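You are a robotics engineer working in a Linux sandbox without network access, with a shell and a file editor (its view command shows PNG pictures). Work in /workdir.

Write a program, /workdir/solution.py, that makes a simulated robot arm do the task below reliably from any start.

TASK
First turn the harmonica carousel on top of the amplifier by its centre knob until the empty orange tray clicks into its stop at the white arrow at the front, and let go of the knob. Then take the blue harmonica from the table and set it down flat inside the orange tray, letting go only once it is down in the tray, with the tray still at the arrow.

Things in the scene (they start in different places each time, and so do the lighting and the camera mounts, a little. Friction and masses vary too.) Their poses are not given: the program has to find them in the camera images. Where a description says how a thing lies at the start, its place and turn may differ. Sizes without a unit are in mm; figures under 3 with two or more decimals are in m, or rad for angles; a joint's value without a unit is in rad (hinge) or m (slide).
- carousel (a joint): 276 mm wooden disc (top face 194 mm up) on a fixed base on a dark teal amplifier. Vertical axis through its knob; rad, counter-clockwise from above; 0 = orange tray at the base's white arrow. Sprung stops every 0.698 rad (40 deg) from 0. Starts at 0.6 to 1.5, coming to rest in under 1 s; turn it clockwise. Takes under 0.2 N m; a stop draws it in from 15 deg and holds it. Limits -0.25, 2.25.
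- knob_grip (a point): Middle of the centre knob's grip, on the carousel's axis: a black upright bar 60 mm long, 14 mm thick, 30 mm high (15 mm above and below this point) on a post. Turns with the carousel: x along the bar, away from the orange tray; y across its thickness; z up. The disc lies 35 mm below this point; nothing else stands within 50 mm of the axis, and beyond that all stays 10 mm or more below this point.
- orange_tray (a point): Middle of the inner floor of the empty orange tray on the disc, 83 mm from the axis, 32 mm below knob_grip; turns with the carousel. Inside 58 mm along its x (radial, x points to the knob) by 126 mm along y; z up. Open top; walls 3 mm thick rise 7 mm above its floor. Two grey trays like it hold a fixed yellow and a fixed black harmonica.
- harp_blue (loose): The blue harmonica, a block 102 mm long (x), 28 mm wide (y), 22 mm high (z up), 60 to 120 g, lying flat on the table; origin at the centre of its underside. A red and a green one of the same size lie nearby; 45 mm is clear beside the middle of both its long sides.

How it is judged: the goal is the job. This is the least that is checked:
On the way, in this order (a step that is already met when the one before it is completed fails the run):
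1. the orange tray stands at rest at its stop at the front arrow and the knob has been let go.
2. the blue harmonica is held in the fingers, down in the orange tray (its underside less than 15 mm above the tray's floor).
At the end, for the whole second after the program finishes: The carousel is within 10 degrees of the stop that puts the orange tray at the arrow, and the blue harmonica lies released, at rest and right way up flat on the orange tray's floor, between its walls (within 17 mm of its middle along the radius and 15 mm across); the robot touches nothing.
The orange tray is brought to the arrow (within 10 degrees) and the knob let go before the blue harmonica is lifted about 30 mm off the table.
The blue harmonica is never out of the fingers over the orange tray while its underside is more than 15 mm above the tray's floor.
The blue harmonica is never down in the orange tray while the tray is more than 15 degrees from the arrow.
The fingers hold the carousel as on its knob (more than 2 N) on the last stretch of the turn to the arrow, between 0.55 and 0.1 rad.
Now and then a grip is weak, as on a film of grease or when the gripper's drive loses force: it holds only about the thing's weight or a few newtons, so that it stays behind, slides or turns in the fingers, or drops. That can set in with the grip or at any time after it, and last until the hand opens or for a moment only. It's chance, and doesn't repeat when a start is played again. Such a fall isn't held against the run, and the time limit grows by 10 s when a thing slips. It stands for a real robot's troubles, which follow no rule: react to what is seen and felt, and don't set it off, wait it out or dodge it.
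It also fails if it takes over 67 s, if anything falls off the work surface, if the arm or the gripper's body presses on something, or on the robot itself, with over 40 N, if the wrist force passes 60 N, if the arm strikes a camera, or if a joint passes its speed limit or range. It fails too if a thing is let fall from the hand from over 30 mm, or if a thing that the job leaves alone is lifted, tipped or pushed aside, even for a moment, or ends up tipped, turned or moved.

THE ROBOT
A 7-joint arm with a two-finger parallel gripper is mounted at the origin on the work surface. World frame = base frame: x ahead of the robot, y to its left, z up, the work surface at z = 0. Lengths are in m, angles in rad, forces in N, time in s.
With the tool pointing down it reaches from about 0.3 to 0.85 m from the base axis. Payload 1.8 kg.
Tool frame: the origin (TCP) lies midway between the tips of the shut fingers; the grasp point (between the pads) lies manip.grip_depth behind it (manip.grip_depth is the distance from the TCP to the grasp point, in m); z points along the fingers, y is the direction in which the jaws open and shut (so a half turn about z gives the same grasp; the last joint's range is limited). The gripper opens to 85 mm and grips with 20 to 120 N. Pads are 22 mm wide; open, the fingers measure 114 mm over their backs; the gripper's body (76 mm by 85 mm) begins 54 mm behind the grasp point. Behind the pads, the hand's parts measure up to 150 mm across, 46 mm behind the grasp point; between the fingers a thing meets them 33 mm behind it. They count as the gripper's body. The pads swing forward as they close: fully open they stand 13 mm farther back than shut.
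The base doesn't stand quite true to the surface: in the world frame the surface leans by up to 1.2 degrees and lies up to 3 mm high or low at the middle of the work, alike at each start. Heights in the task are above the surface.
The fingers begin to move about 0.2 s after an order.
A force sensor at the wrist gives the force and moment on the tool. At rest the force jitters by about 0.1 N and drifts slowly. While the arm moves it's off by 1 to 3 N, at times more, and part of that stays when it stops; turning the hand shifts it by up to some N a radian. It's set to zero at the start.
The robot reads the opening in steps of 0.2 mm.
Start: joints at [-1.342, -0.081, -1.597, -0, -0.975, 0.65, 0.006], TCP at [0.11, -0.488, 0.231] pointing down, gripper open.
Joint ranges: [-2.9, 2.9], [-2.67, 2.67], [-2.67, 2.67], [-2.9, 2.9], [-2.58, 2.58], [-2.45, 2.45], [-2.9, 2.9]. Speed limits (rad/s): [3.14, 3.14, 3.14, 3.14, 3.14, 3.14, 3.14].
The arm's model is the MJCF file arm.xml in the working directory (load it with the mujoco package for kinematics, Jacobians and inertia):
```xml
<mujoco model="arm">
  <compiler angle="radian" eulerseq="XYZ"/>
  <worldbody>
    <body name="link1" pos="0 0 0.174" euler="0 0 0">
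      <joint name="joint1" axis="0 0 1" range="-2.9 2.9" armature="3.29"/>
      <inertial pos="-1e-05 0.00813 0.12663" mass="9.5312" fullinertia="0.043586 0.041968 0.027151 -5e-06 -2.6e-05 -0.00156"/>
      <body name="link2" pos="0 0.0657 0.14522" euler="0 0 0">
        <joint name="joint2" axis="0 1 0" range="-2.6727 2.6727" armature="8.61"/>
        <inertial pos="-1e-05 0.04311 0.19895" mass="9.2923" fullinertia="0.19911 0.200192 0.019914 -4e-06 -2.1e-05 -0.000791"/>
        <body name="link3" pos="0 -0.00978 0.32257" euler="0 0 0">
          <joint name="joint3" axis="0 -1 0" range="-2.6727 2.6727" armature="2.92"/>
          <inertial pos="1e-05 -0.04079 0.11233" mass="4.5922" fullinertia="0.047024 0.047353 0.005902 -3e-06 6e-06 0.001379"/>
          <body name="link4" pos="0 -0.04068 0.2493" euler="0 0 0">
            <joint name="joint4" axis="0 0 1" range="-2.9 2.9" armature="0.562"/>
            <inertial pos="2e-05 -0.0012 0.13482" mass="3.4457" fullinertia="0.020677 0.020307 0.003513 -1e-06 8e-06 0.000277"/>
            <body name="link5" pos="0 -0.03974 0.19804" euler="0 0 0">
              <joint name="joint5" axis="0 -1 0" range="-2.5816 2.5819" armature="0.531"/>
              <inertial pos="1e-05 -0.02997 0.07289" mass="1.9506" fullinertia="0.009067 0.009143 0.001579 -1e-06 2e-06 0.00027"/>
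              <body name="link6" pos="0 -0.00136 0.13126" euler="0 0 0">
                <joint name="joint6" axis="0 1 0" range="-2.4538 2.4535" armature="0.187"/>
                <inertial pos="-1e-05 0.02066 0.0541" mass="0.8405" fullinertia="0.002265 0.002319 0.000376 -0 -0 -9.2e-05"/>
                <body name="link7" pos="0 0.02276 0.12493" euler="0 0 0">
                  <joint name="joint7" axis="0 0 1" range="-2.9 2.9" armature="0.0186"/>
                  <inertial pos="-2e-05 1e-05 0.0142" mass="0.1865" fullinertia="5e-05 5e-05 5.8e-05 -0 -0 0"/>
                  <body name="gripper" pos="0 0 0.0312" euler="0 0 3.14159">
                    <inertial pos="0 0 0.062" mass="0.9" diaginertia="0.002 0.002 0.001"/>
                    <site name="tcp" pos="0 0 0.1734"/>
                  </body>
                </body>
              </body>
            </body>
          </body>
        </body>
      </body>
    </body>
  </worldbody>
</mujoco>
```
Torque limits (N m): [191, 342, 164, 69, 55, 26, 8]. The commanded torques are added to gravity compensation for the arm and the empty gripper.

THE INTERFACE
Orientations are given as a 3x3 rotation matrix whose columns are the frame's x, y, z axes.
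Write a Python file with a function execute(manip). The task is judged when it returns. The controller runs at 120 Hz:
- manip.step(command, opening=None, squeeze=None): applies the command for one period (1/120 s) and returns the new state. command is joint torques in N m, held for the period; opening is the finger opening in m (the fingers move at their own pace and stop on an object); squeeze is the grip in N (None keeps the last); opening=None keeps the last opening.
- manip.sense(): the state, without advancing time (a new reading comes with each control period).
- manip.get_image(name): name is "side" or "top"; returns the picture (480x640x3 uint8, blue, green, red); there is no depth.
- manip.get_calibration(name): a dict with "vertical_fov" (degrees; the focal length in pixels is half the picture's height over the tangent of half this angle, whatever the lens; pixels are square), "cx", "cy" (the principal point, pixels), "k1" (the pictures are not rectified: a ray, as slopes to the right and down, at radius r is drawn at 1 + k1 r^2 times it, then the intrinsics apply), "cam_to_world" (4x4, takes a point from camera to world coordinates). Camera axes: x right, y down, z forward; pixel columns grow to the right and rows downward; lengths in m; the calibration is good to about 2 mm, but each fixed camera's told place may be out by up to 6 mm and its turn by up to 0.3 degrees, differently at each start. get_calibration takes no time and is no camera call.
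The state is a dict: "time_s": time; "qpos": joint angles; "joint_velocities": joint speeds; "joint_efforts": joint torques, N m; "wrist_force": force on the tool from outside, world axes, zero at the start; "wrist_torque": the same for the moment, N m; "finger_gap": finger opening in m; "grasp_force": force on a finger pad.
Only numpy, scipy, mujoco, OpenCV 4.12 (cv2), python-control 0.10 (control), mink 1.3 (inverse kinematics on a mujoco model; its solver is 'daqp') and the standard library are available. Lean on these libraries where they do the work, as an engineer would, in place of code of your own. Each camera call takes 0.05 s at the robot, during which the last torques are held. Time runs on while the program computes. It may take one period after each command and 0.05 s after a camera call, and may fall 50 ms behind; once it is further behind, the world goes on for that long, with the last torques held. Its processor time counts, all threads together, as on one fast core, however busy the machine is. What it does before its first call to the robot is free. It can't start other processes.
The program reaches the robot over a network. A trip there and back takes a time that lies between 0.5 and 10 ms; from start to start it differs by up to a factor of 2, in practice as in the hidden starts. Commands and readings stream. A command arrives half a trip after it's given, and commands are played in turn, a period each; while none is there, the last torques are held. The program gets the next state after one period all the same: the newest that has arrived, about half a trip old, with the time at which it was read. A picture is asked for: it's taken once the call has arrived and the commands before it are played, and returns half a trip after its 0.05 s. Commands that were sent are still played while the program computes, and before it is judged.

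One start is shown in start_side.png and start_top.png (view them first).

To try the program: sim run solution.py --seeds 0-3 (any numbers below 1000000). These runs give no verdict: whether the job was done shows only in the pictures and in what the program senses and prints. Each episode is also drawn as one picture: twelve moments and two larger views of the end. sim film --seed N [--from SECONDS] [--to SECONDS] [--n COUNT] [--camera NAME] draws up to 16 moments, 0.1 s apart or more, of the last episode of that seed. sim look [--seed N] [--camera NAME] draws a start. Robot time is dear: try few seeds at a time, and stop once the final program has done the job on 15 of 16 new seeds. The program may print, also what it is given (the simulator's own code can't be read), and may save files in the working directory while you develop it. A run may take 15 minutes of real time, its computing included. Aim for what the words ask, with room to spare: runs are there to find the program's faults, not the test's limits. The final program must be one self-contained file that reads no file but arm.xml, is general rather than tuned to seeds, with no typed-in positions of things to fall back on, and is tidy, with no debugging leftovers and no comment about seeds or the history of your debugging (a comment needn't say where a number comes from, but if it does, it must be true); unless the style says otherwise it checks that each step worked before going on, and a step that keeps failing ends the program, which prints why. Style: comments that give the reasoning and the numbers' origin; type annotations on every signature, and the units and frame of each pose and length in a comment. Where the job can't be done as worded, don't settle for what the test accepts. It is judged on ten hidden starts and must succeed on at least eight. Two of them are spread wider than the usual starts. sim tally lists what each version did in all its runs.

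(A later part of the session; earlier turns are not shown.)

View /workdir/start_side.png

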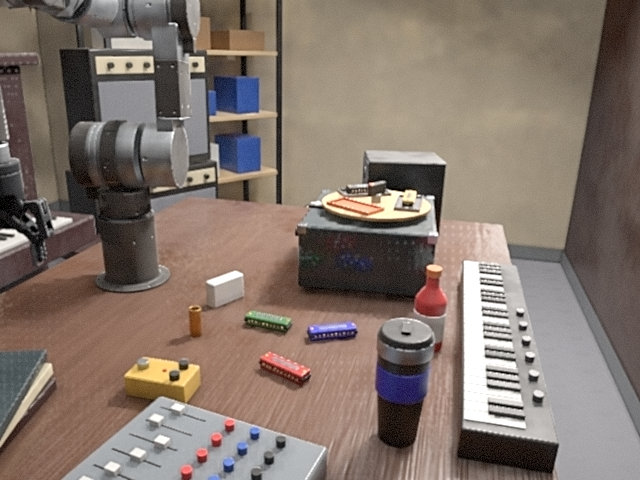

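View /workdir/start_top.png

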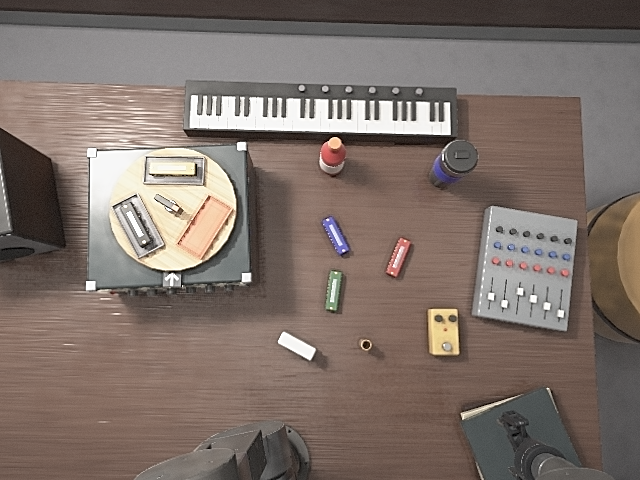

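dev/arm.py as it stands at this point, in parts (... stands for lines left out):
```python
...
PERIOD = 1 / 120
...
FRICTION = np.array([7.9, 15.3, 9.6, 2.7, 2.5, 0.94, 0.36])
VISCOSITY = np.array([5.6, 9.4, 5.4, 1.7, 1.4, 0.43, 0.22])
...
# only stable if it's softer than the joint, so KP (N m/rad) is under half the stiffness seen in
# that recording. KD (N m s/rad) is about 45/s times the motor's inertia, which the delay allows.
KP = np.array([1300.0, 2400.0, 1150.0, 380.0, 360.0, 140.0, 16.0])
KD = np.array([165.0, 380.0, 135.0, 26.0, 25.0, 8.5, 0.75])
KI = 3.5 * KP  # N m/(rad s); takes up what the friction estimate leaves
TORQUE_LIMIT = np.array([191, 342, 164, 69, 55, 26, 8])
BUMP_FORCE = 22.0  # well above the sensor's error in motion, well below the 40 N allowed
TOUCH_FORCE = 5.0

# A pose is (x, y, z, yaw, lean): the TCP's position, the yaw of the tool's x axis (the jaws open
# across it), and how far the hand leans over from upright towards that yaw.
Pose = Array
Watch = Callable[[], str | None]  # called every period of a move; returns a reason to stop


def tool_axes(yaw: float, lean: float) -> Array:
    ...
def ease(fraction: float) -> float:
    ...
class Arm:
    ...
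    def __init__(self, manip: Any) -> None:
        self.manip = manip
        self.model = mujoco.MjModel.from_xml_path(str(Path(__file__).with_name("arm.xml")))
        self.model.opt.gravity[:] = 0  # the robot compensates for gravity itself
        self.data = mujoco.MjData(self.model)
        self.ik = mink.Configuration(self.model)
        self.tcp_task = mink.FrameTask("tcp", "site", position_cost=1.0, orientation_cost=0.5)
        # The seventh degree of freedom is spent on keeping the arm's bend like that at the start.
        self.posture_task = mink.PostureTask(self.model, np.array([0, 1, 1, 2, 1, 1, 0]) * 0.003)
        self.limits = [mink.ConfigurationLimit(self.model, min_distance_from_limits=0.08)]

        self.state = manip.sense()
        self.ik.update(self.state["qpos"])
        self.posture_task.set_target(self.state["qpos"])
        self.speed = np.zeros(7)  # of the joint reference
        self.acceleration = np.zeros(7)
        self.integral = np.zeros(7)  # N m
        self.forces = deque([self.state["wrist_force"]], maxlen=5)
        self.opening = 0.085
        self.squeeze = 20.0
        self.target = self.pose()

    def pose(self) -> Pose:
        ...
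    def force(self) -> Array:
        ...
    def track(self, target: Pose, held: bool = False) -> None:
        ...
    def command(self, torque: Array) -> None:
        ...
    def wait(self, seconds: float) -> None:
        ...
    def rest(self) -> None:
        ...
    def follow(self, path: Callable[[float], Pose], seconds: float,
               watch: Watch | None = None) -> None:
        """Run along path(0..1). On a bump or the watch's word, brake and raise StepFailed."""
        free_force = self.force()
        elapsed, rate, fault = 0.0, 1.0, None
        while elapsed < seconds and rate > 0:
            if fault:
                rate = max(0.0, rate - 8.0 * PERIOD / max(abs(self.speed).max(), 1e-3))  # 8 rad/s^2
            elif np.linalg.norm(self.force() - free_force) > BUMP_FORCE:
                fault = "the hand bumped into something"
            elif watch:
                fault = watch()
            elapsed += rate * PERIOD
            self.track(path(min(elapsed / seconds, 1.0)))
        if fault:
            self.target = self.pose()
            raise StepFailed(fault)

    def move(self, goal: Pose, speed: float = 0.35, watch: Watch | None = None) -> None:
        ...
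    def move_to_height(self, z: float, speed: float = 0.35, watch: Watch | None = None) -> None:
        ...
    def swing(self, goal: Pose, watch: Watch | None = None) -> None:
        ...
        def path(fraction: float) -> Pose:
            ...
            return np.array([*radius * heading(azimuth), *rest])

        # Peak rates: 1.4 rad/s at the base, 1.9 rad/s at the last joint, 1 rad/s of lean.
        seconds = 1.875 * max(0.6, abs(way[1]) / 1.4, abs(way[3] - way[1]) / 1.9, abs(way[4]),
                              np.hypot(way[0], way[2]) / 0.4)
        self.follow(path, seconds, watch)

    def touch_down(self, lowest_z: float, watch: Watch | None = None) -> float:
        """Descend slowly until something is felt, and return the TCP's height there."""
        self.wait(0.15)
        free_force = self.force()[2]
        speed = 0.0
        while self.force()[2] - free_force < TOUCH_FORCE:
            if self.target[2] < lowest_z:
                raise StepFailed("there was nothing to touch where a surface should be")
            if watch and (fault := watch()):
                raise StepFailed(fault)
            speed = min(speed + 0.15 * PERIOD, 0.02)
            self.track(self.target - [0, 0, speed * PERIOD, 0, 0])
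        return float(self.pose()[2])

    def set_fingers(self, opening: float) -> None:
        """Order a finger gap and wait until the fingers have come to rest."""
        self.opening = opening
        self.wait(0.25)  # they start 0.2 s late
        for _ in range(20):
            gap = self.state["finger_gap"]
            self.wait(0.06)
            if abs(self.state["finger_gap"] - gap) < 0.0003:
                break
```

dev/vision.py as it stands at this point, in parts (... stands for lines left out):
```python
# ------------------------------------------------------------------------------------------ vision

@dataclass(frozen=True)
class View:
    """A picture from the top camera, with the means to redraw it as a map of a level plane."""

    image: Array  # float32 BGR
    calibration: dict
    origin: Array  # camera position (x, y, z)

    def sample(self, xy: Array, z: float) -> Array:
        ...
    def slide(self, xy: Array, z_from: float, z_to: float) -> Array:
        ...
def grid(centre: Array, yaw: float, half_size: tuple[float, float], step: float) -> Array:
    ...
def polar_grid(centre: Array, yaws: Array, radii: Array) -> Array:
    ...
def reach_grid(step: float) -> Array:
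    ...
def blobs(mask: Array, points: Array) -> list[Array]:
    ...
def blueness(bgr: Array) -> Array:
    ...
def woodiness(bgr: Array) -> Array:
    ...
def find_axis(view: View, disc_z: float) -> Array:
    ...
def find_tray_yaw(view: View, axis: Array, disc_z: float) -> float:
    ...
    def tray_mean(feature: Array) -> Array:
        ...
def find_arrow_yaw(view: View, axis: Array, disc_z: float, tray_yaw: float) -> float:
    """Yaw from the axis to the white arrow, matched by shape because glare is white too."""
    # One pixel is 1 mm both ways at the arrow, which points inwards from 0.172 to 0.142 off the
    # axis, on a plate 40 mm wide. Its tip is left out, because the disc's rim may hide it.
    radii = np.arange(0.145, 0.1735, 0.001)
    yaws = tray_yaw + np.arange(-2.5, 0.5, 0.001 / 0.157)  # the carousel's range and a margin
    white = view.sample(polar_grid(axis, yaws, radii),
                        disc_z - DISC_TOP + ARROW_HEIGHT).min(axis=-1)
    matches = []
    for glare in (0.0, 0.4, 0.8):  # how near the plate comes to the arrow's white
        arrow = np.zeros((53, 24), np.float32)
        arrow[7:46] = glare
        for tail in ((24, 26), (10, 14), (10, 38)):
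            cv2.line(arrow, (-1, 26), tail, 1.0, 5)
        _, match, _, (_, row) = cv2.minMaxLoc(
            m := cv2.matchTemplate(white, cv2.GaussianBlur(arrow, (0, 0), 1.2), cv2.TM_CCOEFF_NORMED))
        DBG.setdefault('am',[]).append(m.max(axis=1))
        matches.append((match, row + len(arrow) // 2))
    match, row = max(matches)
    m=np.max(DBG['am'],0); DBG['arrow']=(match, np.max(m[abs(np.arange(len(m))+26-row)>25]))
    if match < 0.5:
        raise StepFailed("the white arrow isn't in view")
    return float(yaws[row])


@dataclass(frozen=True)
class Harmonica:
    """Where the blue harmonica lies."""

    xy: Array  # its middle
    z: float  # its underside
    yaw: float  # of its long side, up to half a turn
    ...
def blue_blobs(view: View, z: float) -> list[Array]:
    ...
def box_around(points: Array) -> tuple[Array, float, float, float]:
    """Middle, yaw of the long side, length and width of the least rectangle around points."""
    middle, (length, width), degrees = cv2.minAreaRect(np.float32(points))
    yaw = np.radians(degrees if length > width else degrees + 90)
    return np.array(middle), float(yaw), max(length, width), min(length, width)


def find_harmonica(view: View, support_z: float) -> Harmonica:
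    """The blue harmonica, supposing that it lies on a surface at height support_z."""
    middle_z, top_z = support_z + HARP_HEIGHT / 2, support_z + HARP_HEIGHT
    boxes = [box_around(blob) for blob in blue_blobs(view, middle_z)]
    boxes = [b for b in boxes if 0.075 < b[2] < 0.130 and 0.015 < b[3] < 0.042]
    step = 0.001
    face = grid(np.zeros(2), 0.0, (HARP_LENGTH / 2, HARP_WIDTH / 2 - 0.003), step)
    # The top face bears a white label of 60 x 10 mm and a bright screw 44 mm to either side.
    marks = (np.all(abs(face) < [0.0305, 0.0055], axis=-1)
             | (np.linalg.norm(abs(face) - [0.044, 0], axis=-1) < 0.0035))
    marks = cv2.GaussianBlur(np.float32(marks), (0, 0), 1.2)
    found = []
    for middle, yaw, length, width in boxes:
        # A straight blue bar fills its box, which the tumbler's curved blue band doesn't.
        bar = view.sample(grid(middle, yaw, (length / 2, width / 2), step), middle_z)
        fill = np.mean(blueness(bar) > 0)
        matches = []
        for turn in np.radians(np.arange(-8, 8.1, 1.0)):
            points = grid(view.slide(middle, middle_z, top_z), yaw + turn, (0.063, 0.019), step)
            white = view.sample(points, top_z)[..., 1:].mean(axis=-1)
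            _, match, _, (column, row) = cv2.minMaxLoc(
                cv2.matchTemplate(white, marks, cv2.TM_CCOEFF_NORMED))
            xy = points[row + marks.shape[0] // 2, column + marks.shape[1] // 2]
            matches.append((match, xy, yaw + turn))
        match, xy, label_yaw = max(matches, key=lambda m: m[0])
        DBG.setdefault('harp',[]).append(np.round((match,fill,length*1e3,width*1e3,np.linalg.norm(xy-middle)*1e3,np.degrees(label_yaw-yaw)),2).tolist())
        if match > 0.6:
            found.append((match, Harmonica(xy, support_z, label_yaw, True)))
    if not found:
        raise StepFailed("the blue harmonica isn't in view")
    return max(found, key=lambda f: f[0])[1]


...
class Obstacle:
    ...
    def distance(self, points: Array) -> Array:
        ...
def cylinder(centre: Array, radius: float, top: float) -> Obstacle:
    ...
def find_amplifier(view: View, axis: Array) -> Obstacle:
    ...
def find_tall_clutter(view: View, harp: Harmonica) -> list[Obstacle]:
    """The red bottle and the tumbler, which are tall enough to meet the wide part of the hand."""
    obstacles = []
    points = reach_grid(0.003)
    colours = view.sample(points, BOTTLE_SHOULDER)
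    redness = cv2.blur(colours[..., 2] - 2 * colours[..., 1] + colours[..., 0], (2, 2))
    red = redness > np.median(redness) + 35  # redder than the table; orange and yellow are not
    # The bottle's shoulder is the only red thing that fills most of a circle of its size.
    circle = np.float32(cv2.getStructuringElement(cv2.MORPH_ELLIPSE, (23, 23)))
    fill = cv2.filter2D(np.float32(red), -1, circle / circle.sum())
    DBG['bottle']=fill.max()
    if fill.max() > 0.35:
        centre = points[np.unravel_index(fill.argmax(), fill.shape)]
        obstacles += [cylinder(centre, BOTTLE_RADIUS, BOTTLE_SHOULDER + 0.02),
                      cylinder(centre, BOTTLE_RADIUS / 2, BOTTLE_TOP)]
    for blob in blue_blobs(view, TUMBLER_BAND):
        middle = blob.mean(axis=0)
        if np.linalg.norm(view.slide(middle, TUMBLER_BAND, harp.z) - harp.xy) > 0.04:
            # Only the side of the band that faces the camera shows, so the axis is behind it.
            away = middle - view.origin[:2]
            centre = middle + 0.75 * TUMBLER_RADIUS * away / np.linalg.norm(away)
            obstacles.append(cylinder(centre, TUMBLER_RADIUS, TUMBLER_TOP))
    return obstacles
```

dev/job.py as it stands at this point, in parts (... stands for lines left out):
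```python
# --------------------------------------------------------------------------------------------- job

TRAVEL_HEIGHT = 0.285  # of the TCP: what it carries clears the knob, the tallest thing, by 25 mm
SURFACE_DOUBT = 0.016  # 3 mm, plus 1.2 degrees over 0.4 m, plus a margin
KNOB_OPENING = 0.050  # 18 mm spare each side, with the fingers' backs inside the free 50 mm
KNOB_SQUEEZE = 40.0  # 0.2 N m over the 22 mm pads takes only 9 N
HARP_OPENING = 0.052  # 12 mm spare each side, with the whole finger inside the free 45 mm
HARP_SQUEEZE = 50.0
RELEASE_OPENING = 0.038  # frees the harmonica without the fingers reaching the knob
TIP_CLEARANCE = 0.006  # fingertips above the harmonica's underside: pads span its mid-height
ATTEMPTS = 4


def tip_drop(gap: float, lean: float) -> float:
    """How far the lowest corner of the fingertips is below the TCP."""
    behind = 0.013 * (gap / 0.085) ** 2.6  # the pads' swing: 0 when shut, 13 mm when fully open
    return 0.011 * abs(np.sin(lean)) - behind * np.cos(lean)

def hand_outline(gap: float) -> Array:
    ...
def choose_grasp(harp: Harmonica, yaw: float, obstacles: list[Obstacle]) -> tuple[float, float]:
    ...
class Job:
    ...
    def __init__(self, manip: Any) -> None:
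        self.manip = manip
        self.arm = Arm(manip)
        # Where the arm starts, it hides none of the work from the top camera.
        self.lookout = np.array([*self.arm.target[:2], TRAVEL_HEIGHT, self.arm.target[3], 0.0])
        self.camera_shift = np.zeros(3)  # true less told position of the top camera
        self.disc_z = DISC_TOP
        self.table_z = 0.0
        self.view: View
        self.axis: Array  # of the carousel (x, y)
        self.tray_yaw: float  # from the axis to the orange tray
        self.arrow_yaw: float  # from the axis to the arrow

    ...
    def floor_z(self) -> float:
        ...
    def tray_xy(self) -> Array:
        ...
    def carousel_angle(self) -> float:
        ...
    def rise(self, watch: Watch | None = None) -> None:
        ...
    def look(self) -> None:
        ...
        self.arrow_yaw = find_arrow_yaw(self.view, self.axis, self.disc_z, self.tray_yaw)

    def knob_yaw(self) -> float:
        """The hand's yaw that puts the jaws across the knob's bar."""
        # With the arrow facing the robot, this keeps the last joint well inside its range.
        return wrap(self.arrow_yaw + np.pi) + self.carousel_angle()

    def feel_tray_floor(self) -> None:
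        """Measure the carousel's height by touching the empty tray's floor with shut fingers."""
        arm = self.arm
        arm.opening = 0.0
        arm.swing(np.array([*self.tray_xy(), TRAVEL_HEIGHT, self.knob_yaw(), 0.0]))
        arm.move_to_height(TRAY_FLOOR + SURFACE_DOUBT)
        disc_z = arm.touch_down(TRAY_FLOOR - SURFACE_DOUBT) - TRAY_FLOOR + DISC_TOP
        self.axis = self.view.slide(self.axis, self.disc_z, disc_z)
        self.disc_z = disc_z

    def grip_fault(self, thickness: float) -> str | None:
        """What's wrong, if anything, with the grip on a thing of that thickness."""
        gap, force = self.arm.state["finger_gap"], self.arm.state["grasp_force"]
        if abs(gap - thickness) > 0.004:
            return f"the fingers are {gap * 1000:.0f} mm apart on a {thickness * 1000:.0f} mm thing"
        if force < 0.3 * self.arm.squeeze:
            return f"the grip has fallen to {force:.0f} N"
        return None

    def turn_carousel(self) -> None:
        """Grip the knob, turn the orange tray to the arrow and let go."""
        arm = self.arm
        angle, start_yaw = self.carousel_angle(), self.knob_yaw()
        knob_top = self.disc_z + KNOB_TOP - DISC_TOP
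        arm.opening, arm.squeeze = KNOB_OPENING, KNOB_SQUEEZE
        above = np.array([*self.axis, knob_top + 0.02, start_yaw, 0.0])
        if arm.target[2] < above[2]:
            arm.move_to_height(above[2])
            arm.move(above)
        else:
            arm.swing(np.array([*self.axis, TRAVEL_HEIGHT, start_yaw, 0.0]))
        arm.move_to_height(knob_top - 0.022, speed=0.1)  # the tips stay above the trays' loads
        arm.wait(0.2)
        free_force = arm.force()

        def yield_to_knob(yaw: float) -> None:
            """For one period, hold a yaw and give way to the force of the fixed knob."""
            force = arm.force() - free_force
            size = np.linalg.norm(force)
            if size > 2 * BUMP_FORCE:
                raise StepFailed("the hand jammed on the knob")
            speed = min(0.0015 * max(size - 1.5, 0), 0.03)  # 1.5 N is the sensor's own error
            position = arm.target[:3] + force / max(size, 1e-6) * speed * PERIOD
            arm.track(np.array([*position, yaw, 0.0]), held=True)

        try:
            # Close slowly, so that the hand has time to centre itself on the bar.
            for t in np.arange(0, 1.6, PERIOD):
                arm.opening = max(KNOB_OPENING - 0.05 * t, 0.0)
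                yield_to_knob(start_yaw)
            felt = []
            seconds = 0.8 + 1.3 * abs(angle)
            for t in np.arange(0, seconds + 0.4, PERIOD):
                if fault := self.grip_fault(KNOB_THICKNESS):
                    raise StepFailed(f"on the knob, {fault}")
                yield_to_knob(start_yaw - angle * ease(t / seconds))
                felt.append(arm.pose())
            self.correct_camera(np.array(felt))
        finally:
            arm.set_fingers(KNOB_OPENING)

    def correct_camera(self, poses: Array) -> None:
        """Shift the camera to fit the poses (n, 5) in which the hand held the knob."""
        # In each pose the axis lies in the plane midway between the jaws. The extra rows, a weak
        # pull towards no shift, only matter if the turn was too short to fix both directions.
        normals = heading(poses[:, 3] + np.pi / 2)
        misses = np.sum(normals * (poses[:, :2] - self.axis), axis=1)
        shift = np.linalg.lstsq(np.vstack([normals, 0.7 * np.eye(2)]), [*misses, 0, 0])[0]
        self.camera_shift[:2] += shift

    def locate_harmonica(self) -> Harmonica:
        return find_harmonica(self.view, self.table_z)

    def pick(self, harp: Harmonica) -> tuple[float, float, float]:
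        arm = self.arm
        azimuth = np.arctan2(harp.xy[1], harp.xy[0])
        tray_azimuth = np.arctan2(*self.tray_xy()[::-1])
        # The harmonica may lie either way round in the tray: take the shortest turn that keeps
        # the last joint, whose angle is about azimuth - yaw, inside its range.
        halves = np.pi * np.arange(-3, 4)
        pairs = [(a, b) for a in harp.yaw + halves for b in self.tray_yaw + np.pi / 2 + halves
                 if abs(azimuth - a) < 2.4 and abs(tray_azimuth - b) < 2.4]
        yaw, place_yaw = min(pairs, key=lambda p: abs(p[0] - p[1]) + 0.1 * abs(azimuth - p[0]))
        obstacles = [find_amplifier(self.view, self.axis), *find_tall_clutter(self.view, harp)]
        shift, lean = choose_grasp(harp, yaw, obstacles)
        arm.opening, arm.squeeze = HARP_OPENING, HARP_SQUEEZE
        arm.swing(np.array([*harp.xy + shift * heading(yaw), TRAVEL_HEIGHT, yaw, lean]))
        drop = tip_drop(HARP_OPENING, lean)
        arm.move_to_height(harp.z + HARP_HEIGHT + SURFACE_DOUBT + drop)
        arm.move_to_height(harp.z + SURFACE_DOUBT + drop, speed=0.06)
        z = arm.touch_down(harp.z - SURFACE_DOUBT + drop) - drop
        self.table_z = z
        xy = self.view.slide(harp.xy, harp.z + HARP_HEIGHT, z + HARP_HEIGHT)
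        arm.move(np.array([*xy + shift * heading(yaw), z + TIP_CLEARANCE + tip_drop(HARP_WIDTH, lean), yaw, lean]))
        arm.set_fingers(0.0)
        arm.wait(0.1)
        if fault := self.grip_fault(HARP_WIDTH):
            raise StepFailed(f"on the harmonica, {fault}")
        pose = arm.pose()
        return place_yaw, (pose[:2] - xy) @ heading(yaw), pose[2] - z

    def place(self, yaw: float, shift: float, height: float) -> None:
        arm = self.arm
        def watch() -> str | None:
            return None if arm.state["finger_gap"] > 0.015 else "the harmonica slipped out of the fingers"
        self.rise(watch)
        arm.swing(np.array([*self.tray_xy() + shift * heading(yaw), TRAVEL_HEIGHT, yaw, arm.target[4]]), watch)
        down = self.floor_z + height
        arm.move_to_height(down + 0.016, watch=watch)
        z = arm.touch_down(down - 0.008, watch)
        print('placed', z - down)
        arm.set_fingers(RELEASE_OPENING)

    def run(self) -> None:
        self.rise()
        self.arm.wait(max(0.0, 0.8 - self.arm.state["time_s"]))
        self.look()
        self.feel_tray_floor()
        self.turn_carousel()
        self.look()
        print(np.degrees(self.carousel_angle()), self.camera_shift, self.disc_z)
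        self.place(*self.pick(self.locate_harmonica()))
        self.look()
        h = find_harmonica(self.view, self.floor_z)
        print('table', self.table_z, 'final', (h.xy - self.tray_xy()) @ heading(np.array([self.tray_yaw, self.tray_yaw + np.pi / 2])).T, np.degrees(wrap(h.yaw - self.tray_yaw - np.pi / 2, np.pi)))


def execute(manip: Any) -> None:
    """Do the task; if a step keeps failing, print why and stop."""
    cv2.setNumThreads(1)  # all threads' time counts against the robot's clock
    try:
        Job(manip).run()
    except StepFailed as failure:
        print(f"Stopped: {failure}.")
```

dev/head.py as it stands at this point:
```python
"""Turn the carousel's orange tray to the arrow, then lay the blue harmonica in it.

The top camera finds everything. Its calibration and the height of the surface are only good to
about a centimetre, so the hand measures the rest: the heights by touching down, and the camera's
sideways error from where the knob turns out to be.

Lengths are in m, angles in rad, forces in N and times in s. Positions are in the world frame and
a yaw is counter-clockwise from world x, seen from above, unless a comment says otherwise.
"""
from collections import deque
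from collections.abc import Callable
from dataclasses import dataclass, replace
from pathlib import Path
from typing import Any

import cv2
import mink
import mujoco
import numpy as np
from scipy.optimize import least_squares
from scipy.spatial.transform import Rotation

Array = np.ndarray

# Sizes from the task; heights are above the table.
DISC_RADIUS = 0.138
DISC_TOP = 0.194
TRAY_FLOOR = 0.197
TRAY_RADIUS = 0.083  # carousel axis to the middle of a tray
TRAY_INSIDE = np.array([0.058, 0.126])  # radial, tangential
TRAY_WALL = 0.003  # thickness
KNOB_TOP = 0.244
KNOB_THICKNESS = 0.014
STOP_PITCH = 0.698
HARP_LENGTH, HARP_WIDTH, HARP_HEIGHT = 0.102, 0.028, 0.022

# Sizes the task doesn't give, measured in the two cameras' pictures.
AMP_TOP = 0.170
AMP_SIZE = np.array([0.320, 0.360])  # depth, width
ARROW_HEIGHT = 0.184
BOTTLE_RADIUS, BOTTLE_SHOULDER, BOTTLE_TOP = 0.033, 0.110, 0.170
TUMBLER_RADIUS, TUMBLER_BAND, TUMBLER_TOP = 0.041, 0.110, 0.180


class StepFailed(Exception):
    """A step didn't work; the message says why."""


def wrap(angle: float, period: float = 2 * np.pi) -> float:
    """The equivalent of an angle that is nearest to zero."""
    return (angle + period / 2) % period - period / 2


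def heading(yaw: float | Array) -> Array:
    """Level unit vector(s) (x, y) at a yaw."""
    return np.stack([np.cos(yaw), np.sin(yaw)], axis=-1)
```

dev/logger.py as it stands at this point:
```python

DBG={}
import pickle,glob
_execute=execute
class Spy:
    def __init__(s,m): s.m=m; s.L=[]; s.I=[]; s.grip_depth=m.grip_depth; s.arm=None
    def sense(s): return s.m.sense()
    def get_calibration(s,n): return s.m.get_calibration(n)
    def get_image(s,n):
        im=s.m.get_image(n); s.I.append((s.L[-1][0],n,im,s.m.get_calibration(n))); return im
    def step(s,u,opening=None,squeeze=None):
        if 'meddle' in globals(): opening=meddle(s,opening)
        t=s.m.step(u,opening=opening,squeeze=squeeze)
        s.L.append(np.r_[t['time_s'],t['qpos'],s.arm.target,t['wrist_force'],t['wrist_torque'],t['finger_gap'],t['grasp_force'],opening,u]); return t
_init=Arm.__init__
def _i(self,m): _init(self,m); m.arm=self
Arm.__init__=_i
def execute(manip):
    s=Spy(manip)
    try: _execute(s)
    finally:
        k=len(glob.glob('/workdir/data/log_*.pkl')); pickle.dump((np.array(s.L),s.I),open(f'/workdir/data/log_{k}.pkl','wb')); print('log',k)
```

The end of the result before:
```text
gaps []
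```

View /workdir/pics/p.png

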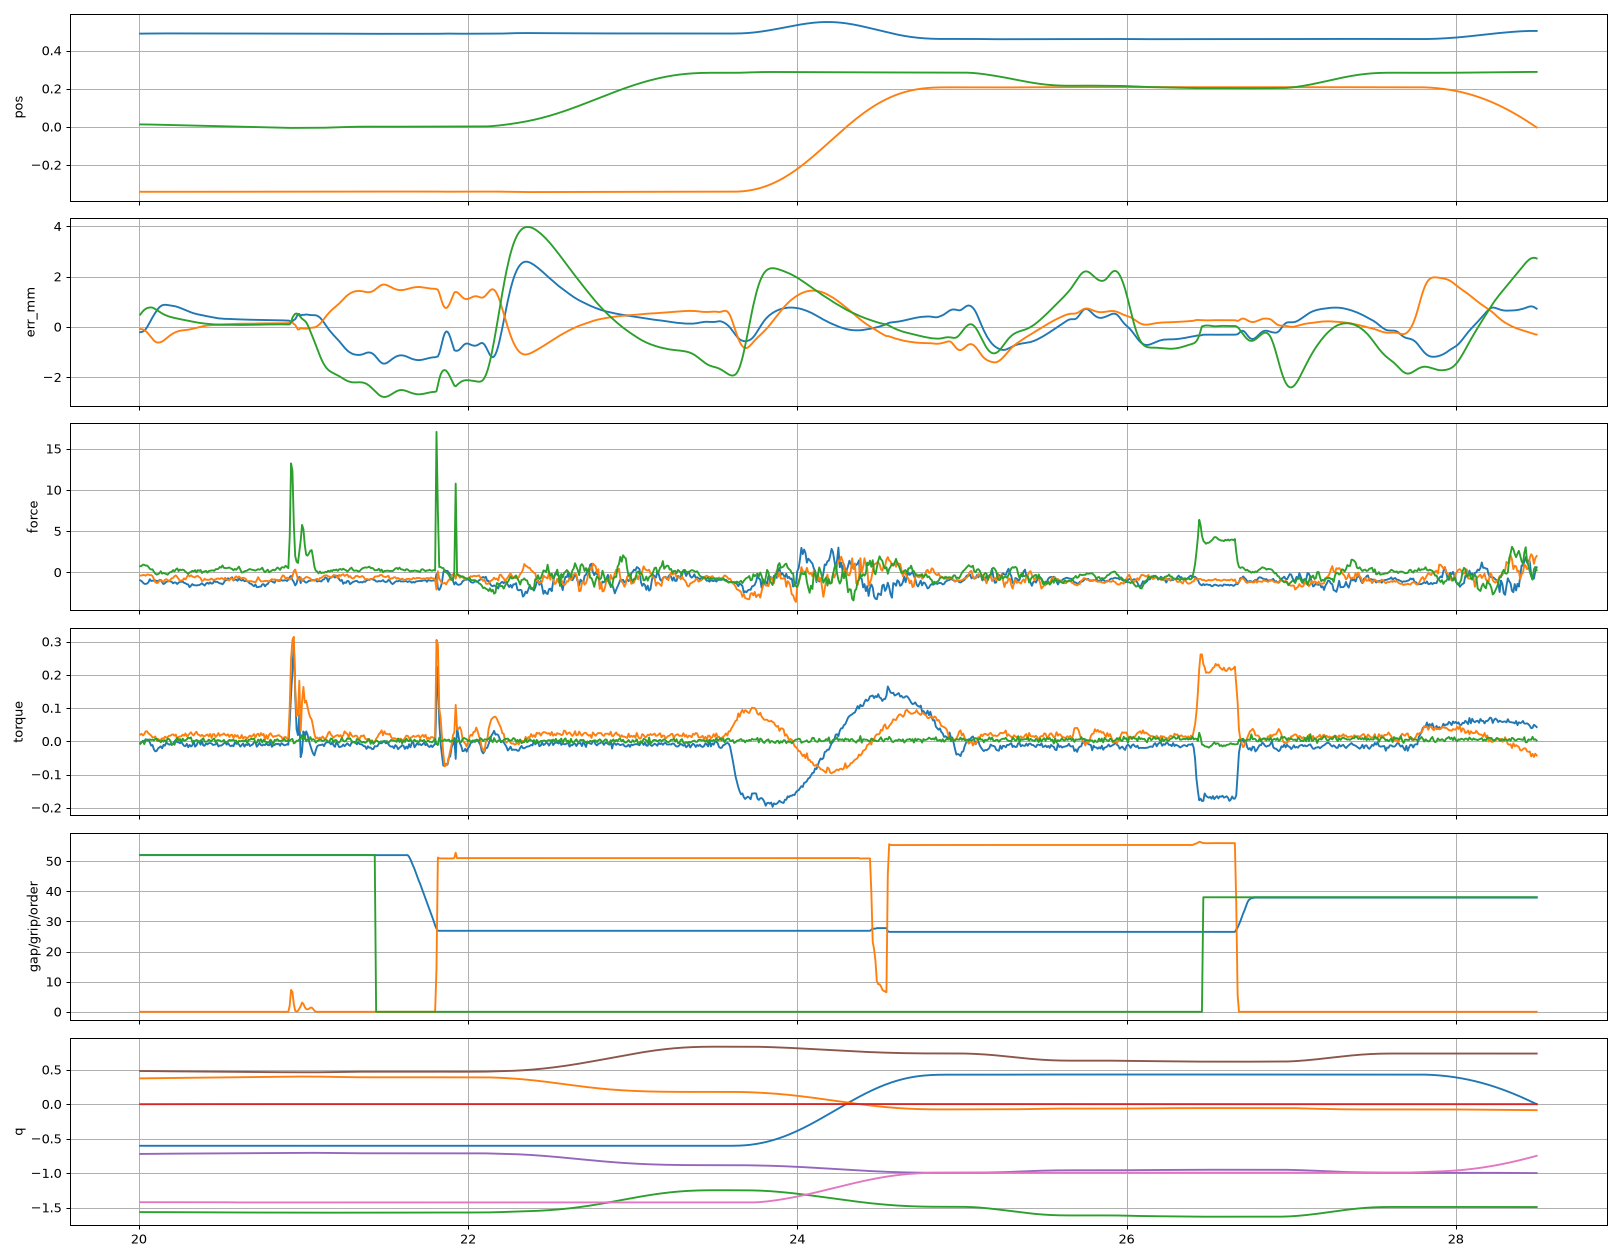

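```bash
cd /workdir/dev; python - <<'E'
s=open('arm.py').read()
s=s.replace('''        free_force = self.force()
        elapsed,''','''        # A move that backs away from a contact starts with that contact's force.
        force_limit = max(BUMP_FORCE, np.linalg.norm(self.force()) + 8.0)
        elapsed,''').replace("np.linalg.norm(self.force() - free_force) > BUMP_FORCE","np.linalg.norm(self.force()) > force_limit").replace("            self.target = self.pose()\n            raise","            raise")
a=s.index("    def touch_down"); b=s.index("    def set_fingers")
s=s[:a]+'''    def touch_down(self, expected_z: float, push: float = TOUCH_FORCE,
                   watch: Watch | None = None) -> float:
        """Descend until a push (N) is felt, about at TCP height expected_z; return the height."""
        self.wait(0.15)
        free_force = self.force()[2]
        speed, felt = 0.0, 0
        while felt < 5:  # periods in a row, which the sensor's noise doesn't keep up
            if self.target[2] < expected_z - SURFACE_DOUBT:
                raise StepFailed("there was nothing to touch where a surface should be")
            if watch and (fault := watch()):
                raise StepFailed(fault)
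            # 20 mm/s where the surface is due keeps the impact near 10 N.
            wanted = np.interp(self.target[2] - expected_z, [0.010, 0.025], [0.02, 0.045])
            speed = min(speed + 0.15 * PERIOD, wanted)
            self.track(self.target - [0, 0, speed * PERIOD, 0, 0])
            felt = felt + 1 if self.force()[2] - free_force > push else 0
        return float(self.pose()[2])

'''+s[b:]
s=s.replace("TOUCH_FORCE = 5.0\n","TOUCH_FORCE = 4.0  # the sensor is off by about 1 N in a slow descent\nSURFACE_DOUBT = 0.016  # in a surface's height: 3 mm, plus 1.2 degrees over 0.4 m, plus a margin\n")
open('arm.py','w').write(s)

s=open('vision.py').read()
a=s.index("def find_harmonica"); b=s.index("@dataclass(frozen=True)\nclass Obstacle")
s=s[:a]+'''def find_harmonicas(view: View, support_z: float) -> list[Harmonica]:
    """Blue bars that would be the harmonica if they lay on a surface at height support_z."""
    middle_z, top_z = support_z + HARP_HEIGHT / 2, support_z + HARP_HEIGHT
    step = 0.001
    face = grid(np.zeros(2), 0.0, (HARP_LENGTH / 2, HARP_WIDTH / 2 - 0.003), step)
    # The top face bears a white label of 60 x 10 mm and a bright screw 44 mm to either side.
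    marks = (np.all(abs(face) < [0.0305, 0.0055], axis=-1)
             | (np.linalg.norm(abs(face) - [0.044, 0], axis=-1) < 0.0035))
    marks = cv2.GaussianBlur(np.float32(marks), (0, 0), 1.2)
    found = []
    for middle, yaw, length, width in map(box_around, blue_blobs(view, middle_z)):
        if not (0.080 < length < 0.125 and 0.015 < width < 0.048):
            continue
        matches = []
        for turn in np.radians(np.arange(-6, 6.1, 1.0)):
            points = grid(view.slide(middle, middle_z, top_z), yaw + turn, (0.063, 0.019), step)
            white = view.sample(points, top_z)[..., 1:].mean(axis=-1)
            _, match, _, (column, row) = cv2.minMaxLoc(
                cv2.matchTemplate(white, marks, cv2.TM_CCOEFF_NORMED))
            xy = points[row + marks.shape[0] // 2, column + marks.shape[1] // 2]
            matches.append((match, xy, yaw + turn))
        match, xy, label_yaw = max(matches, key=lambda m: m[0])
        bar = view.sample(grid(middle, yaw, (length / 2, width / 2), step), middle_z)
        print('  blob', support_z, middle.round(3), np.round([match, np.mean(blueness(bar) > 0), length, width], 3))
        if match > 0.6:
            found.append(Harmonica(xy, support_z, label_yaw, True))
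        elif np.mean(blueness(bar) > 0) > 0.8:  # the tumbler's curved band doesn't fill its box
            found.append(Harmonica(middle, support_z, yaw, False))
    return sorted(found, key=lambda harp: not harp.label_up)


'''+s[b:]
s=s.replace("    DBG['bottle']=fill.max()\n","").replace("        DBG.setdefault('am',[]).append(m.max(axis=1))\n","").replace("m := ","")
s=s.replace("    m=np.max(DBG['am'],0); DBG['arrow']=(match, np.max(m[abs(np.arange(len(m))+26-row)>25]))\n","")
open('vision.py','w').write(s)

s=open('job.py').read()
s=s.replace("SURFACE_DOUBT = 0.016  # 3 mm, plus 1.2 degrees over 0.4 m, plus a margin\n","")
s=s.replace("HARP_OPENING = 0.052  # 12 mm spare each side, with the whole finger inside the free 45 mm","HARP_OPENING = 0.048  # 10 mm spare each side, with the knuckles inside the free 45 mm")
s=s.replace("RELEASE_OPENING = 0.038  # frees the harmonica without the fingers reaching the knob","RELEASE_OPENING = 0.036  # frees the harmonica with the fingertips still between the tray's walls")
s=s.replace("ATTEMPTS = 4\n","HANG = 0.055  # how much lower the harmonica can reach if it turns in the fingers\nAT_ARROW = np.radians(5)  # the stop centres the tray, and the camera reads it to about 1 degree\nATTEMPTS = 4\n")
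a=s.index("    def feel_tray_floor")
s=s[:a]+'''    def feel_tray_floor(self) -> None:
        """Measure the carousel's height by touching the empty tray's floor with shut fingers."""
        arm = self.arm
        arm.opening = 0.0
        arm.swing(np.array([*self.tray_xy(), TRAVEL_HEIGHT, self.knob_yaw(), 0.0]))
        arm.move_to_height(TRAY_FLOOR + SURFACE_DOUBT)
        disc_z = arm.touch_down(TRAY_FLOOR) - TRAY_FLOOR + DISC_TOP
        self.axis = self.view.slide(self.axis, self.disc_z, disc_z)
        self.disc_z = disc_z

    def check_grip(self, thickness: float) -> str | None:
        """What's wrong, if anything, with the grip on a thing of that thickness."""
        gap, force = self.arm.state["finger_gap"], self.arm.state["grasp_force"]
        if abs(gap - thickness) > 0.004:
            return f"the fingers are {gap * 1000:.0f} mm apart, not {thickness * 1000:.0f} mm"
        if force < 0.4 * self.arm.squeeze:
            return f"the grip is only {force:.0f} N"
        return None

    def bring_tray_to_arrow(self) -> None:
        """Turn the carousel if it needs it, and see that the orange tray is at the arrow."""
        if abs(self.carousel_angle()) > AT_ARROW:
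            self.straddle_knob()
            try:
                self.turn_knob()
            finally:
                self.arm.set_fingers(KNOB_OPENING)
                self.correct_camera()
            self.look()
        if abs(self.carousel_angle()) > AT_ARROW:
            raise StepFailed(f"the tray is {np.degrees(self.carousel_angle()):.0f} degrees off")

    def straddle_knob(self) -> None:
        """Put the open fingers on either side of the knob's bar."""
        arm = self.arm
        knob_top = self.disc_z + KNOB_TOP - DISC_TOP
        arm.opening, arm.squeeze = KNOB_OPENING, KNOB_SQUEEZE
        self.rise()
        arm.swing(np.array([*self.axis, TRAVEL_HEIGHT, self.knob_yaw(), 0.0]))
        arm.move_to_height(knob_top - 0.022, speed=0.12)  # the tips stay above the trays' loads
        arm.wait(0.2)

    def turn_knob(self) -> None:
        """Close on the knob and turn it through the angle between the tray and the arrow."""
        arm = self.arm
        angle, start_yaw = self.carousel_angle(), self.knob_yaw()
        free_force = arm.force()

        def yield_to_knob(yaw: float) -> None:
            """For one period, hold a yaw and give way to the force of the fixed knob."""
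            force = arm.force() - free_force
            size = np.linalg.norm(force)
            if size > 1.5 * BUMP_FORCE:
                raise StepFailed("the hand jammed on the knob")
            speed = min(0.0015 * max(size - 1.5, 0), 0.03)  # 1.5 N is the sensor's own error
            position = arm.target[:3] + force / max(size, 1e-6) * speed * PERIOD
            arm.track(np.array([*position, yaw, 0.0]), held=True)

        # Close slowly, at 50 mm/s, so that the hand has time to centre itself on the bar.
        for t in np.arange(0, 1.4, PERIOD):
            arm.opening = max(KNOB_OPENING - 0.05 * t, 0.0)
            yield_to_knob(start_yaw)
        if fault := self.check_grip(KNOB_THICKNESS):
            raise StepFailed(fault)

        # Flat pads turn a flat bar even in a weakened grip. It's only lost when the pads go slack
        # or the bar prises them apart: 7 mm more gap means that it lags by over 15 degrees.
        seconds = 0.8 + 1.3 * abs(angle)
        grips = deque([KNOB_SQUEEZE], maxlen=12)  # the last 0.1 s
        for t in np.arange(0, seconds + 0.3, PERIOD):
            yield_to_knob(start_yaw - angle * ease(t / seconds))
            grips.append(arm.state["grasp_force"])
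            if max(grips) < 2.5 or abs(arm.state["finger_gap"] - KNOB_THICKNESS) > 0.007:
                raise StepFailed("the knob slipped in the fingers")
            self.knob_poses.append(arm.pose())

    def correct_camera(self) -> None:
        """Shift the camera so that the axis it sees fits the poses in which the knob was held."""
        # In each pose the axis lies in the plane midway between the jaws. The extra rows, a weak
        # pull towards no shift, only matter if the turn was too short to fix both directions.
        poses = np.reshape(self.knob_poses, (-1, 5))
        normals = heading(poses[:, 3] + np.pi / 2)
        misses = np.sum(normals * (poses[:, :2] - self.axis), axis=1)
        shift = np.linalg.lstsq(np.vstack([normals, 0.7 * np.eye(2)]), [*misses, 0, 0])[0]
        self.camera_shift[:2] += shift

    def locate_harmonica(self) -> Harmonica:
        """The blue harmonica in the last picture. After a slip it may be off the table."""
        # A higher surface hides the lower ones, so the first one that it's seen against is right.
        for harp in find_harmonicas(self.view, self.floor_z):
            if np.linalg.norm(harp.xy - self.axis) < DISC_RADIUS:
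                return harp
        amplifier = find_amplifier(self.view, self.axis)
        for harp in find_harmonicas(self.view, self.disc_z + AMP_TOP - DISC_TOP):
            if amplifier.distance(np.array([[*harp.xy, 0.0]]))[0] < 0:
                return harp
        for harp in find_harmonicas(self.view, self.table_z):
            return harp
        raise StepFailed("the blue harmonica isn't in view")

    def lies_in_tray(self, harp: Harmonica) -> bool:
        """Whether it's right way up with all its corners between the orange tray's walls."""
        corners = harp.xy + (CORNERS * [HARP_LENGTH / 2, HARP_WIDTH / 2]) @ level_axes(harp.yaw)
        in_tray = (corners - self.tray_xy()) @ level_axes(self.tray_yaw).T
        print('  in tray', in_tray.mean(0).round(4), np.degrees(wrap(harp.yaw - self.tray_yaw - np.pi / 2, np.pi)).round(1), 'angle', np.degrees(self.carousel_angle()).round(1))
        return harp.label_up and bool(np.all(abs(in_tray) < TRAY_INSIDE / 2 + 0.001))

    def choose_yaws(self, harp: Harmonica) -> tuple[float, float]:
        """The hand's yaws for taking the harmonica and for laying it in the tray."""
        # Either way round will do at both ends. Take the shortest turn that keeps the last
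        # joint, whose angle is about the azimuth less the yaw, well inside its range.
        here, there = (np.arctan2(xy[1], xy[0]) for xy in (harp.xy, self.tray_xy()))
        halves = np.pi * np.arange(-3, 4)
        pairs = [(a, b) for a in harp.yaw + halves for b in self.tray_yaw + np.pi / 2 + halves
                 if abs(here - a) < 2.3 and abs(there - b) < 2.3]
        return min(pairs, key=lambda p: abs(p[0] - p[1]) + 0.1 * abs(here - p[0]))

    def grasp(self, harp: Harmonica, yaw: float) -> tuple[float, float]:
        """Close the fingers on the harmonica.

        Returns where the TCP is on it: how far from its middle towards the yaw, and how far
        above its underside.
        """
        arm = self.arm
        on_table = harp.z < AMP_TOP / 2
        shift, lean = 0.0, 0.0
        if on_table:
            shift, lean = choose_grasp(harp, yaw, [find_amplifier(self.view, self.axis),
                                                   *find_tall_clutter(self.view, harp)])
        print('  grasp', harp, shift, lean)
        arm.opening, arm.squeeze = HARP_OPENING, HARP_SQUEEZE
        arm.swing(np.array([*harp.xy + shift * heading(yaw), TRAVEL_HEIGHT, yaw, lean]))

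        # Feel for the surface with the open fingers, from above anything they might land on.
        drop = tip_drop(HARP_OPENING, lean)
        arm.move_to_height(harp.z + drop + (HARP_HEIGHT + SURFACE_DOUBT if on_table else HANG))
        touched = arm.touch_down(harp.z + drop) - drop
        if touched > harp.z + SURFACE_DOUBT:
            raise StepFailed("the fingers landed on something beside the harmonica")
        # On the carousel they may have touched a tray's wall, and its height is known anyway.
        underside = min(touched, self.floor_z)
        if on_table:
            self.table_z = underside
        xy = self.view.slide(harp.xy, harp.z, underside)
        tips = max(underside + TIP_CLEARANCE, touched + 0.004)
        arm.move(np.array([*xy + shift * heading(yaw), tips + tip_drop(HARP_WIDTH, lean),
                           yaw, lean]))
        arm.set_fingers(0.0)
        if fault := self.check_grip(HARP_WIDTH):
            arm.set_fingers(HARP_OPENING)
            raise StepFailed(fault)
        pose = arm.pose()
        return float((pose[:2] - xy) @ heading(yaw)), pose[2] - underside

    def check_held(self) -> str | None:
        """A complaint if the fingers have closed on nothing."""
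        return "the harmonica slipped out" if self.arm.state["finger_gap"] < 0.015 else None

    def lower_flat(self, down_z: float) -> float:
        """Lower the harmonica until it's pressed flat; return the TCP's height above down_z."""
        arm = self.arm
        if arm.target[2] > down_z + HANG:
            arm.move_to_height(down_z + HANG, watch=self.check_held)
        arm.touch_down(down_z, watch=self.check_held)
        # If it has turned in the fingers, only one end is down. In the lightest grip, a push of
        # 10 N turns it back.
        arm.squeeze = 20.0
        return arm.touch_down(down_z, push=10.0, watch=self.check_held) - down_z

    def carry_to_tray(self, harp: Harmonica) -> None:
        """Take the harmonica and let go of it once it's down in the orange tray."""
        arm = self.arm
        grasp_yaw, place_yaw = self.choose_yaws(harp)
        shift, height = self.grasp(harp, grasp_yaw)
        origin = arm.pose()
        try:
            # If the grip weakens on the way up, the nearest safe place is where it came from.
            # Once it's on its way over, that's the tray, so only losing it stops the move.
            self.rise(lambda: self.check_held() or self.check_grip(HARP_WIDTH))
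            arm.swing(np.array([*self.tray_xy() + shift * heading(place_yaw), TRAVEL_HEIGHT,
                                place_yaw, arm.target[4]]), self.check_held)
            excess = self.lower_flat(self.floor_z + height)
            print('  excess', round(excess, 4), 'height', round(height, 4))
            if excess > 0.012:  # more than a wall's 7 mm and the doubt in the heights
                raise StepFailed("the harmonica won't go down into the tray")
        except StepFailed:
            self.put_back(origin)
            raise
        arm.set_fingers(RELEASE_OPENING)
        if arm.state["finger_gap"] < RELEASE_OPENING - 0.004:
            arm.set_fingers(HARP_OPENING)
        self.laid_by_hand = True

    def put_back(self, origin: Pose) -> None:
        """If the harmonica is still in the fingers, return it to the pose it was taken in."""
        arm = self.arm
        arm.wait(0.25)  # fingers that have lost it are shut by then
        if self.check_held():
            return
        if np.linalg.norm(arm.target[:2] - origin[:2]) > 0.01:
            self.rise(self.check_held)
            arm.swing(np.array([*origin[:2], TRAVEL_HEIGHT, *origin[3:]]), self.check_held)
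        self.lower_flat(origin[2])
        arm.set_fingers(HARP_OPENING)

    def lay_harmonica(self) -> None:
        """Lay the harmonica in the tray if it needs it, and see that it lies well there."""
        self.bring_tray_to_arrow()  # a falling harmonica may have knocked the carousel round
        harp = self.locate_harmonica()
        # One that merely fell into the tray hasn't been set down, so it's taken up again too.
        if not (self.laid_by_hand and self.lies_in_tray(harp)):
            if not harp.label_up:
                raise StepFailed("the harmonica has fallen on its side or back")
            self.laid_by_hand = False
            self.carry_to_tray(harp)
            self.look()
            harp = self.locate_harmonica()
        if not self.lies_in_tray(harp):
            raise StepFailed("the harmonica isn't flat between the tray's walls")
        if abs(self.carousel_angle()) > AT_ARROW:
            raise StepFailed("the tray has left the arrow")

    def persist(self, name: str, step: Callable[[], None]) -> None:
        """Do a step, taking a fresh look and trying again each time that it fails."""
        for attempt in range(ATTEMPTS):
            try:
                if attempt:
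                    self.look()
                step()
                return
            except StepFailed as failure:
                print(f"{self.arm.state['time_s']:.1f} s, {name}: {failure}.")
        self.rise()
        raise StepFailed(f"{name} failed {ATTEMPTS} times")

    def run(self) -> None:
        """The whole task."""
        self.rise()
        self.arm.wait(1.0 - self.arm.state["time_s"])  # the carousel is at rest by then
        self.persist("finding the carousel", self.look)
        self.persist("feeling the tray's floor", self.feel_tray_floor)
        self.persist("turning the carousel", self.bring_tray_to_arrow)
        self.persist("laying the harmonica in the tray", self.lay_harmonica)


def execute(manip: Any) -> None:
    """Do the task; if a step keeps failing, print why and stop."""
    cv2.setNumThreads(1)  # all threads' time counts against the robot's clock
    try:
        Job(manip).run()
        print("Done: the blue harmonica lies in the orange tray, at the arrow.")
    except StepFailed as failure:
        print(f"Stopped: {failure}.")
'''
s=s.replace("        self.table_z = 0.0\n","        self.table_z = 0.0\n        self.knob_poses: list[Pose] = []  # in which the hand has held the knob\n        self.laid_by_hand = False\n")
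open('job.py','w').write(s)
s=open('head.py').read()
s=s.rstrip()+'''


def level_axes(yaw: float) -> Array:
    """The level unit vectors along and across a yaw, as rows."""
    return heading(np.array([yaw, yaw + np.pi / 2]))


'''
s=s.replace("Array = np.ndarray\n","Array = np.ndarray\nCORNERS = np.array([[1, 1], [-1, 1], [-1, -1], [1, -1]])  # of a rectangle, counter-clockwise\n")
open('head.py','w').write(s)
s=open('logger.py').read().replace("k=len(glob.glob('/workdir/data/log_*.pkl'));","k=int(abs(manip.get_calibration('top')['cam_to_world'][0,3])*1e7)%10000;")
open('logger.py','w').write(s)
E
cat > med.py <<'E'

# test only: make the fingers lose the harmonica once, at a chosen point of the carry
def meddle(s,opening):
    st=s.__dict__.setdefault('st',{'t':None})
    if not s.L: return opening
    r=s.L[-1]; x,y,z=r[8:11]
    if st['t'] is None and 0.024<r[19]<0.03 and r[20]>30 and r[0]>15 and (TRIGGER): st['t']=r[0]; print('drop at',r[0],x,y,z)
    if st['t'] is not None and r[0]<st['t']+0.15: return 0.034
    return opening
E
mk(){ cat head.py vision.py arm.py job.py logger.py > ../$1; sed "s/TRIGGER/$2/" med.py >> ../$1; }
mk ta.py "z>0.10"; mk tb.py "z>0.28 and y>-0.1"; mk tc.py "y>0.1 and z<0.27"
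cd ..; sim run ta.py --seeds 8; sim run tb.py --seeds 9; sim run tc.py --seeds 10
```

```text
seed 8: ran (43.87 s, 0.27 s of it while the program computed)
  peaks (forces smoothed over 0.04 s; joint_speed as a share of its limit): {'wrist_N': 10.71, 'joint_speed': 0.44}
  printed:
      blob 0.19457972136246665 [ 0.552 -0.213] [0.785 0.953 0.084 0.027]
      blob 0.16757972136246663 [ 0.556 -0.216] [0.782 0.964 0.086 0.028]
      blob 0.0 [ 0.58 -0.24] [0.952 0.965 0.1   0.032]
      grasp Harmonica(xy=array([ 0.57922572, -0.24059692]), z=0.0, yaw=np.float64(2.426230966329521), label_up=True) 0 0
    drop at 22.2583 0.5796770725199177 -0.24104347914792879 0.10189812595782237
    22.8 s, laying the harmonica in the tray: the grip is only 0 N.
      blob 0.19457972136246665 [ 0.515 -0.258] [0.809 0.884 0.085 0.03 ]
      blob 0.16757972136246663 [ 0.518 -0.263] [0.804 0.872 0.088 0.031]
      blob -0.003210055124750206 [ 0.537 -0.294] [0.954 0.878 0.102 0.036]
      grasp Harmonica(xy=array([ 0.5365458 , -0.29273906]), z=np.float64(-0.003210055124750206), yaw=np.float64(2.7672589970843644), label_up=True) 0 0
    28.6 s, laying the harmonica in the tray: the fingers landed on something beside the harmonica.
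      blob 0.19457972136246665 [ 0.515 -0.259] [0.808 0.882 0.085 0.031]
      blob 0.16757972136246663 [ 0.518 -0.263] [0.804 0.874 0.088 0.031]
      blob -0.003210055124750206 [ 0.537 -0.295] [0.951 0.882 0.1   0.036]
      grasp Harmonica(xy=array([ 0.53648564, -0.29289251]), z=np.float64(-0.003210055124750206), yaw=np.float64(2.7672589970843644), label_up=True) 0 0
    34.8 s, laying the harmonica in the tray: the fingers landed on something beside the harmonica.
      blob 0.19457972136246665 [ 0.515 -0.259] [0.808 0.878 0.085 0.031]
      blob 0.16757972136246663 [ 0.518 -0.263] [0.804 0.87  0.088 0.031]
      blob -0.003210055124750206 [ 0.537 -0.294] [0.953 0.885 0.1   0.036]
      grasp Harmonica(xy=array([ 0.53663622, -0.29250903]), z=np.float64(-0.003210055124750206), yaw=np.float64(2.7672589970843644), label_up=True) 0 0
    41.1 s, laying the harmonica in the tray: the fingers landed on something beside the harmonica.
    Stopped: laying the harmonica in the tray failed 4 times.
    log 4591
seed 8 drawn, picture: /workdir/pics/film_21_8.png
1 run
seed 9: ran (42.28 s, 0.08 s of it while the program computed)
  peaks (forces smoothed over 0.04 s; joint_speed as a share of its limit): {'wrist_N': 19.99, 'joint_speed': 0.45}
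  printed:
      blob 0.19397344392205434 [ 0.46  -0.204] [0.731 0.975 0.084 0.028]
      blob 0.16697344392205432 [ 0.463 -0.207] [0.733 0.957 0.086 0.029]
      blob 0.0 [ 0.477 -0.227] [0.921 0.965 0.1   0.034]
      grasp Harmonica(xy=array([ 0.47559402, -0.22545484]), z=0.0, yaw=np.float64(0.4811008831606551), label_up=True) 0 0
    drop at 23.3583 0.5259104061765587 -0.09680664256933551 0.285
    24.1 s, laying the harmonica in the tray: the harmonica slipped out.
      blob 0.19397344392205434 [0.517 0.185] [0.797 0.929 0.095 0.025]
      grasp Harmonica(xy=array([0.5171641 , 0.18637494]), z=0.19397344392205434, yaw=np.float64(1.53588974175501), label_up=True) 0.0 0.0
      excess -0.0046 height 0.0086
      blob 0.19397344392205434 [0.519 0.201] [0.882 0.96  0.097 0.027]
      in tray [-0.0029  0.0052] 1.7 angle -1.6
    Done: the blue harmonica lies in the orange tray, at the arrow.
    log 9842
seed 9 drawn, picture: /workdir/pics/film_22_9.png
1 run
seed 10: ran (59.74 s, 0.07 s of it while the program computed)
  peaks (forces smoothed over 0.04 s; joint_speed as a share of its limit): {'wrist_N': 32.45, 'joint_speed': 0.6}
  printed:
      blob 0.1942325986906583 [ 0.474 -0.286] [0.772 0.994 0.084 0.027]
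      blob 0.16723259869065826 [ 0.476 -0.291] [0.769 0.996 0.085 0.029]
      blob 0.0 [ 0.486 -0.322] [0.928 0.997 0.097 0.032]
      grasp Harmonica(xy=array([ 0.48560188, -0.32019468]), z=0.0, yaw=np.float64(0.8110335523134693), label_up=True) 0 0
    drop at 24.3667 0.5104831052822631 0.17603457574841258 0.26978154929726966
    25.1 s, laying the harmonica in the tray: the harmonica slipped out.
      blob 0.1942325986906583 [0.501 0.178] [0.831 0.986 0.094 0.027]
      grasp Harmonica(xy=array([0.49996804, 0.17745748]), z=0.1942325986906583, yaw=np.float64(1.4464414844322462), label_up=True) 0.0 0.0
    35.7 s, laying the harmonica in the tray: the hand bumped into something.
      blob 0.1942325986906583 [0.501 0.179] [0.828 0.96  0.094 0.028]
      grasp Harmonica(xy=array([0.50026001, 0.17707445]), z=0.1942325986906583, yaw=np.float64(1.4666046765193994), label_up=True) 0.0 0.0
    46.7 s, laying the harmonica in the tray: the hand bumped into something.
      blob 0.1942325986906583 [0.5   0.179] [0.843 0.989 0.094 0.026]
      grasp Harmonica(xy=array([0.49888084, 0.17819962]), z=0.1942325986906583, yaw=np.float64(1.4801364643342012), label_up=True) 0.0 0.0
    57.6 s, laying the harmonica in the tray: the hand bumped into something.
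    Stopped: laying the harmonica in the tray failed 4 times.
    log 4929
seed 10 drawn, picture: /workdir/pics/film_23_10.png
1 run
```

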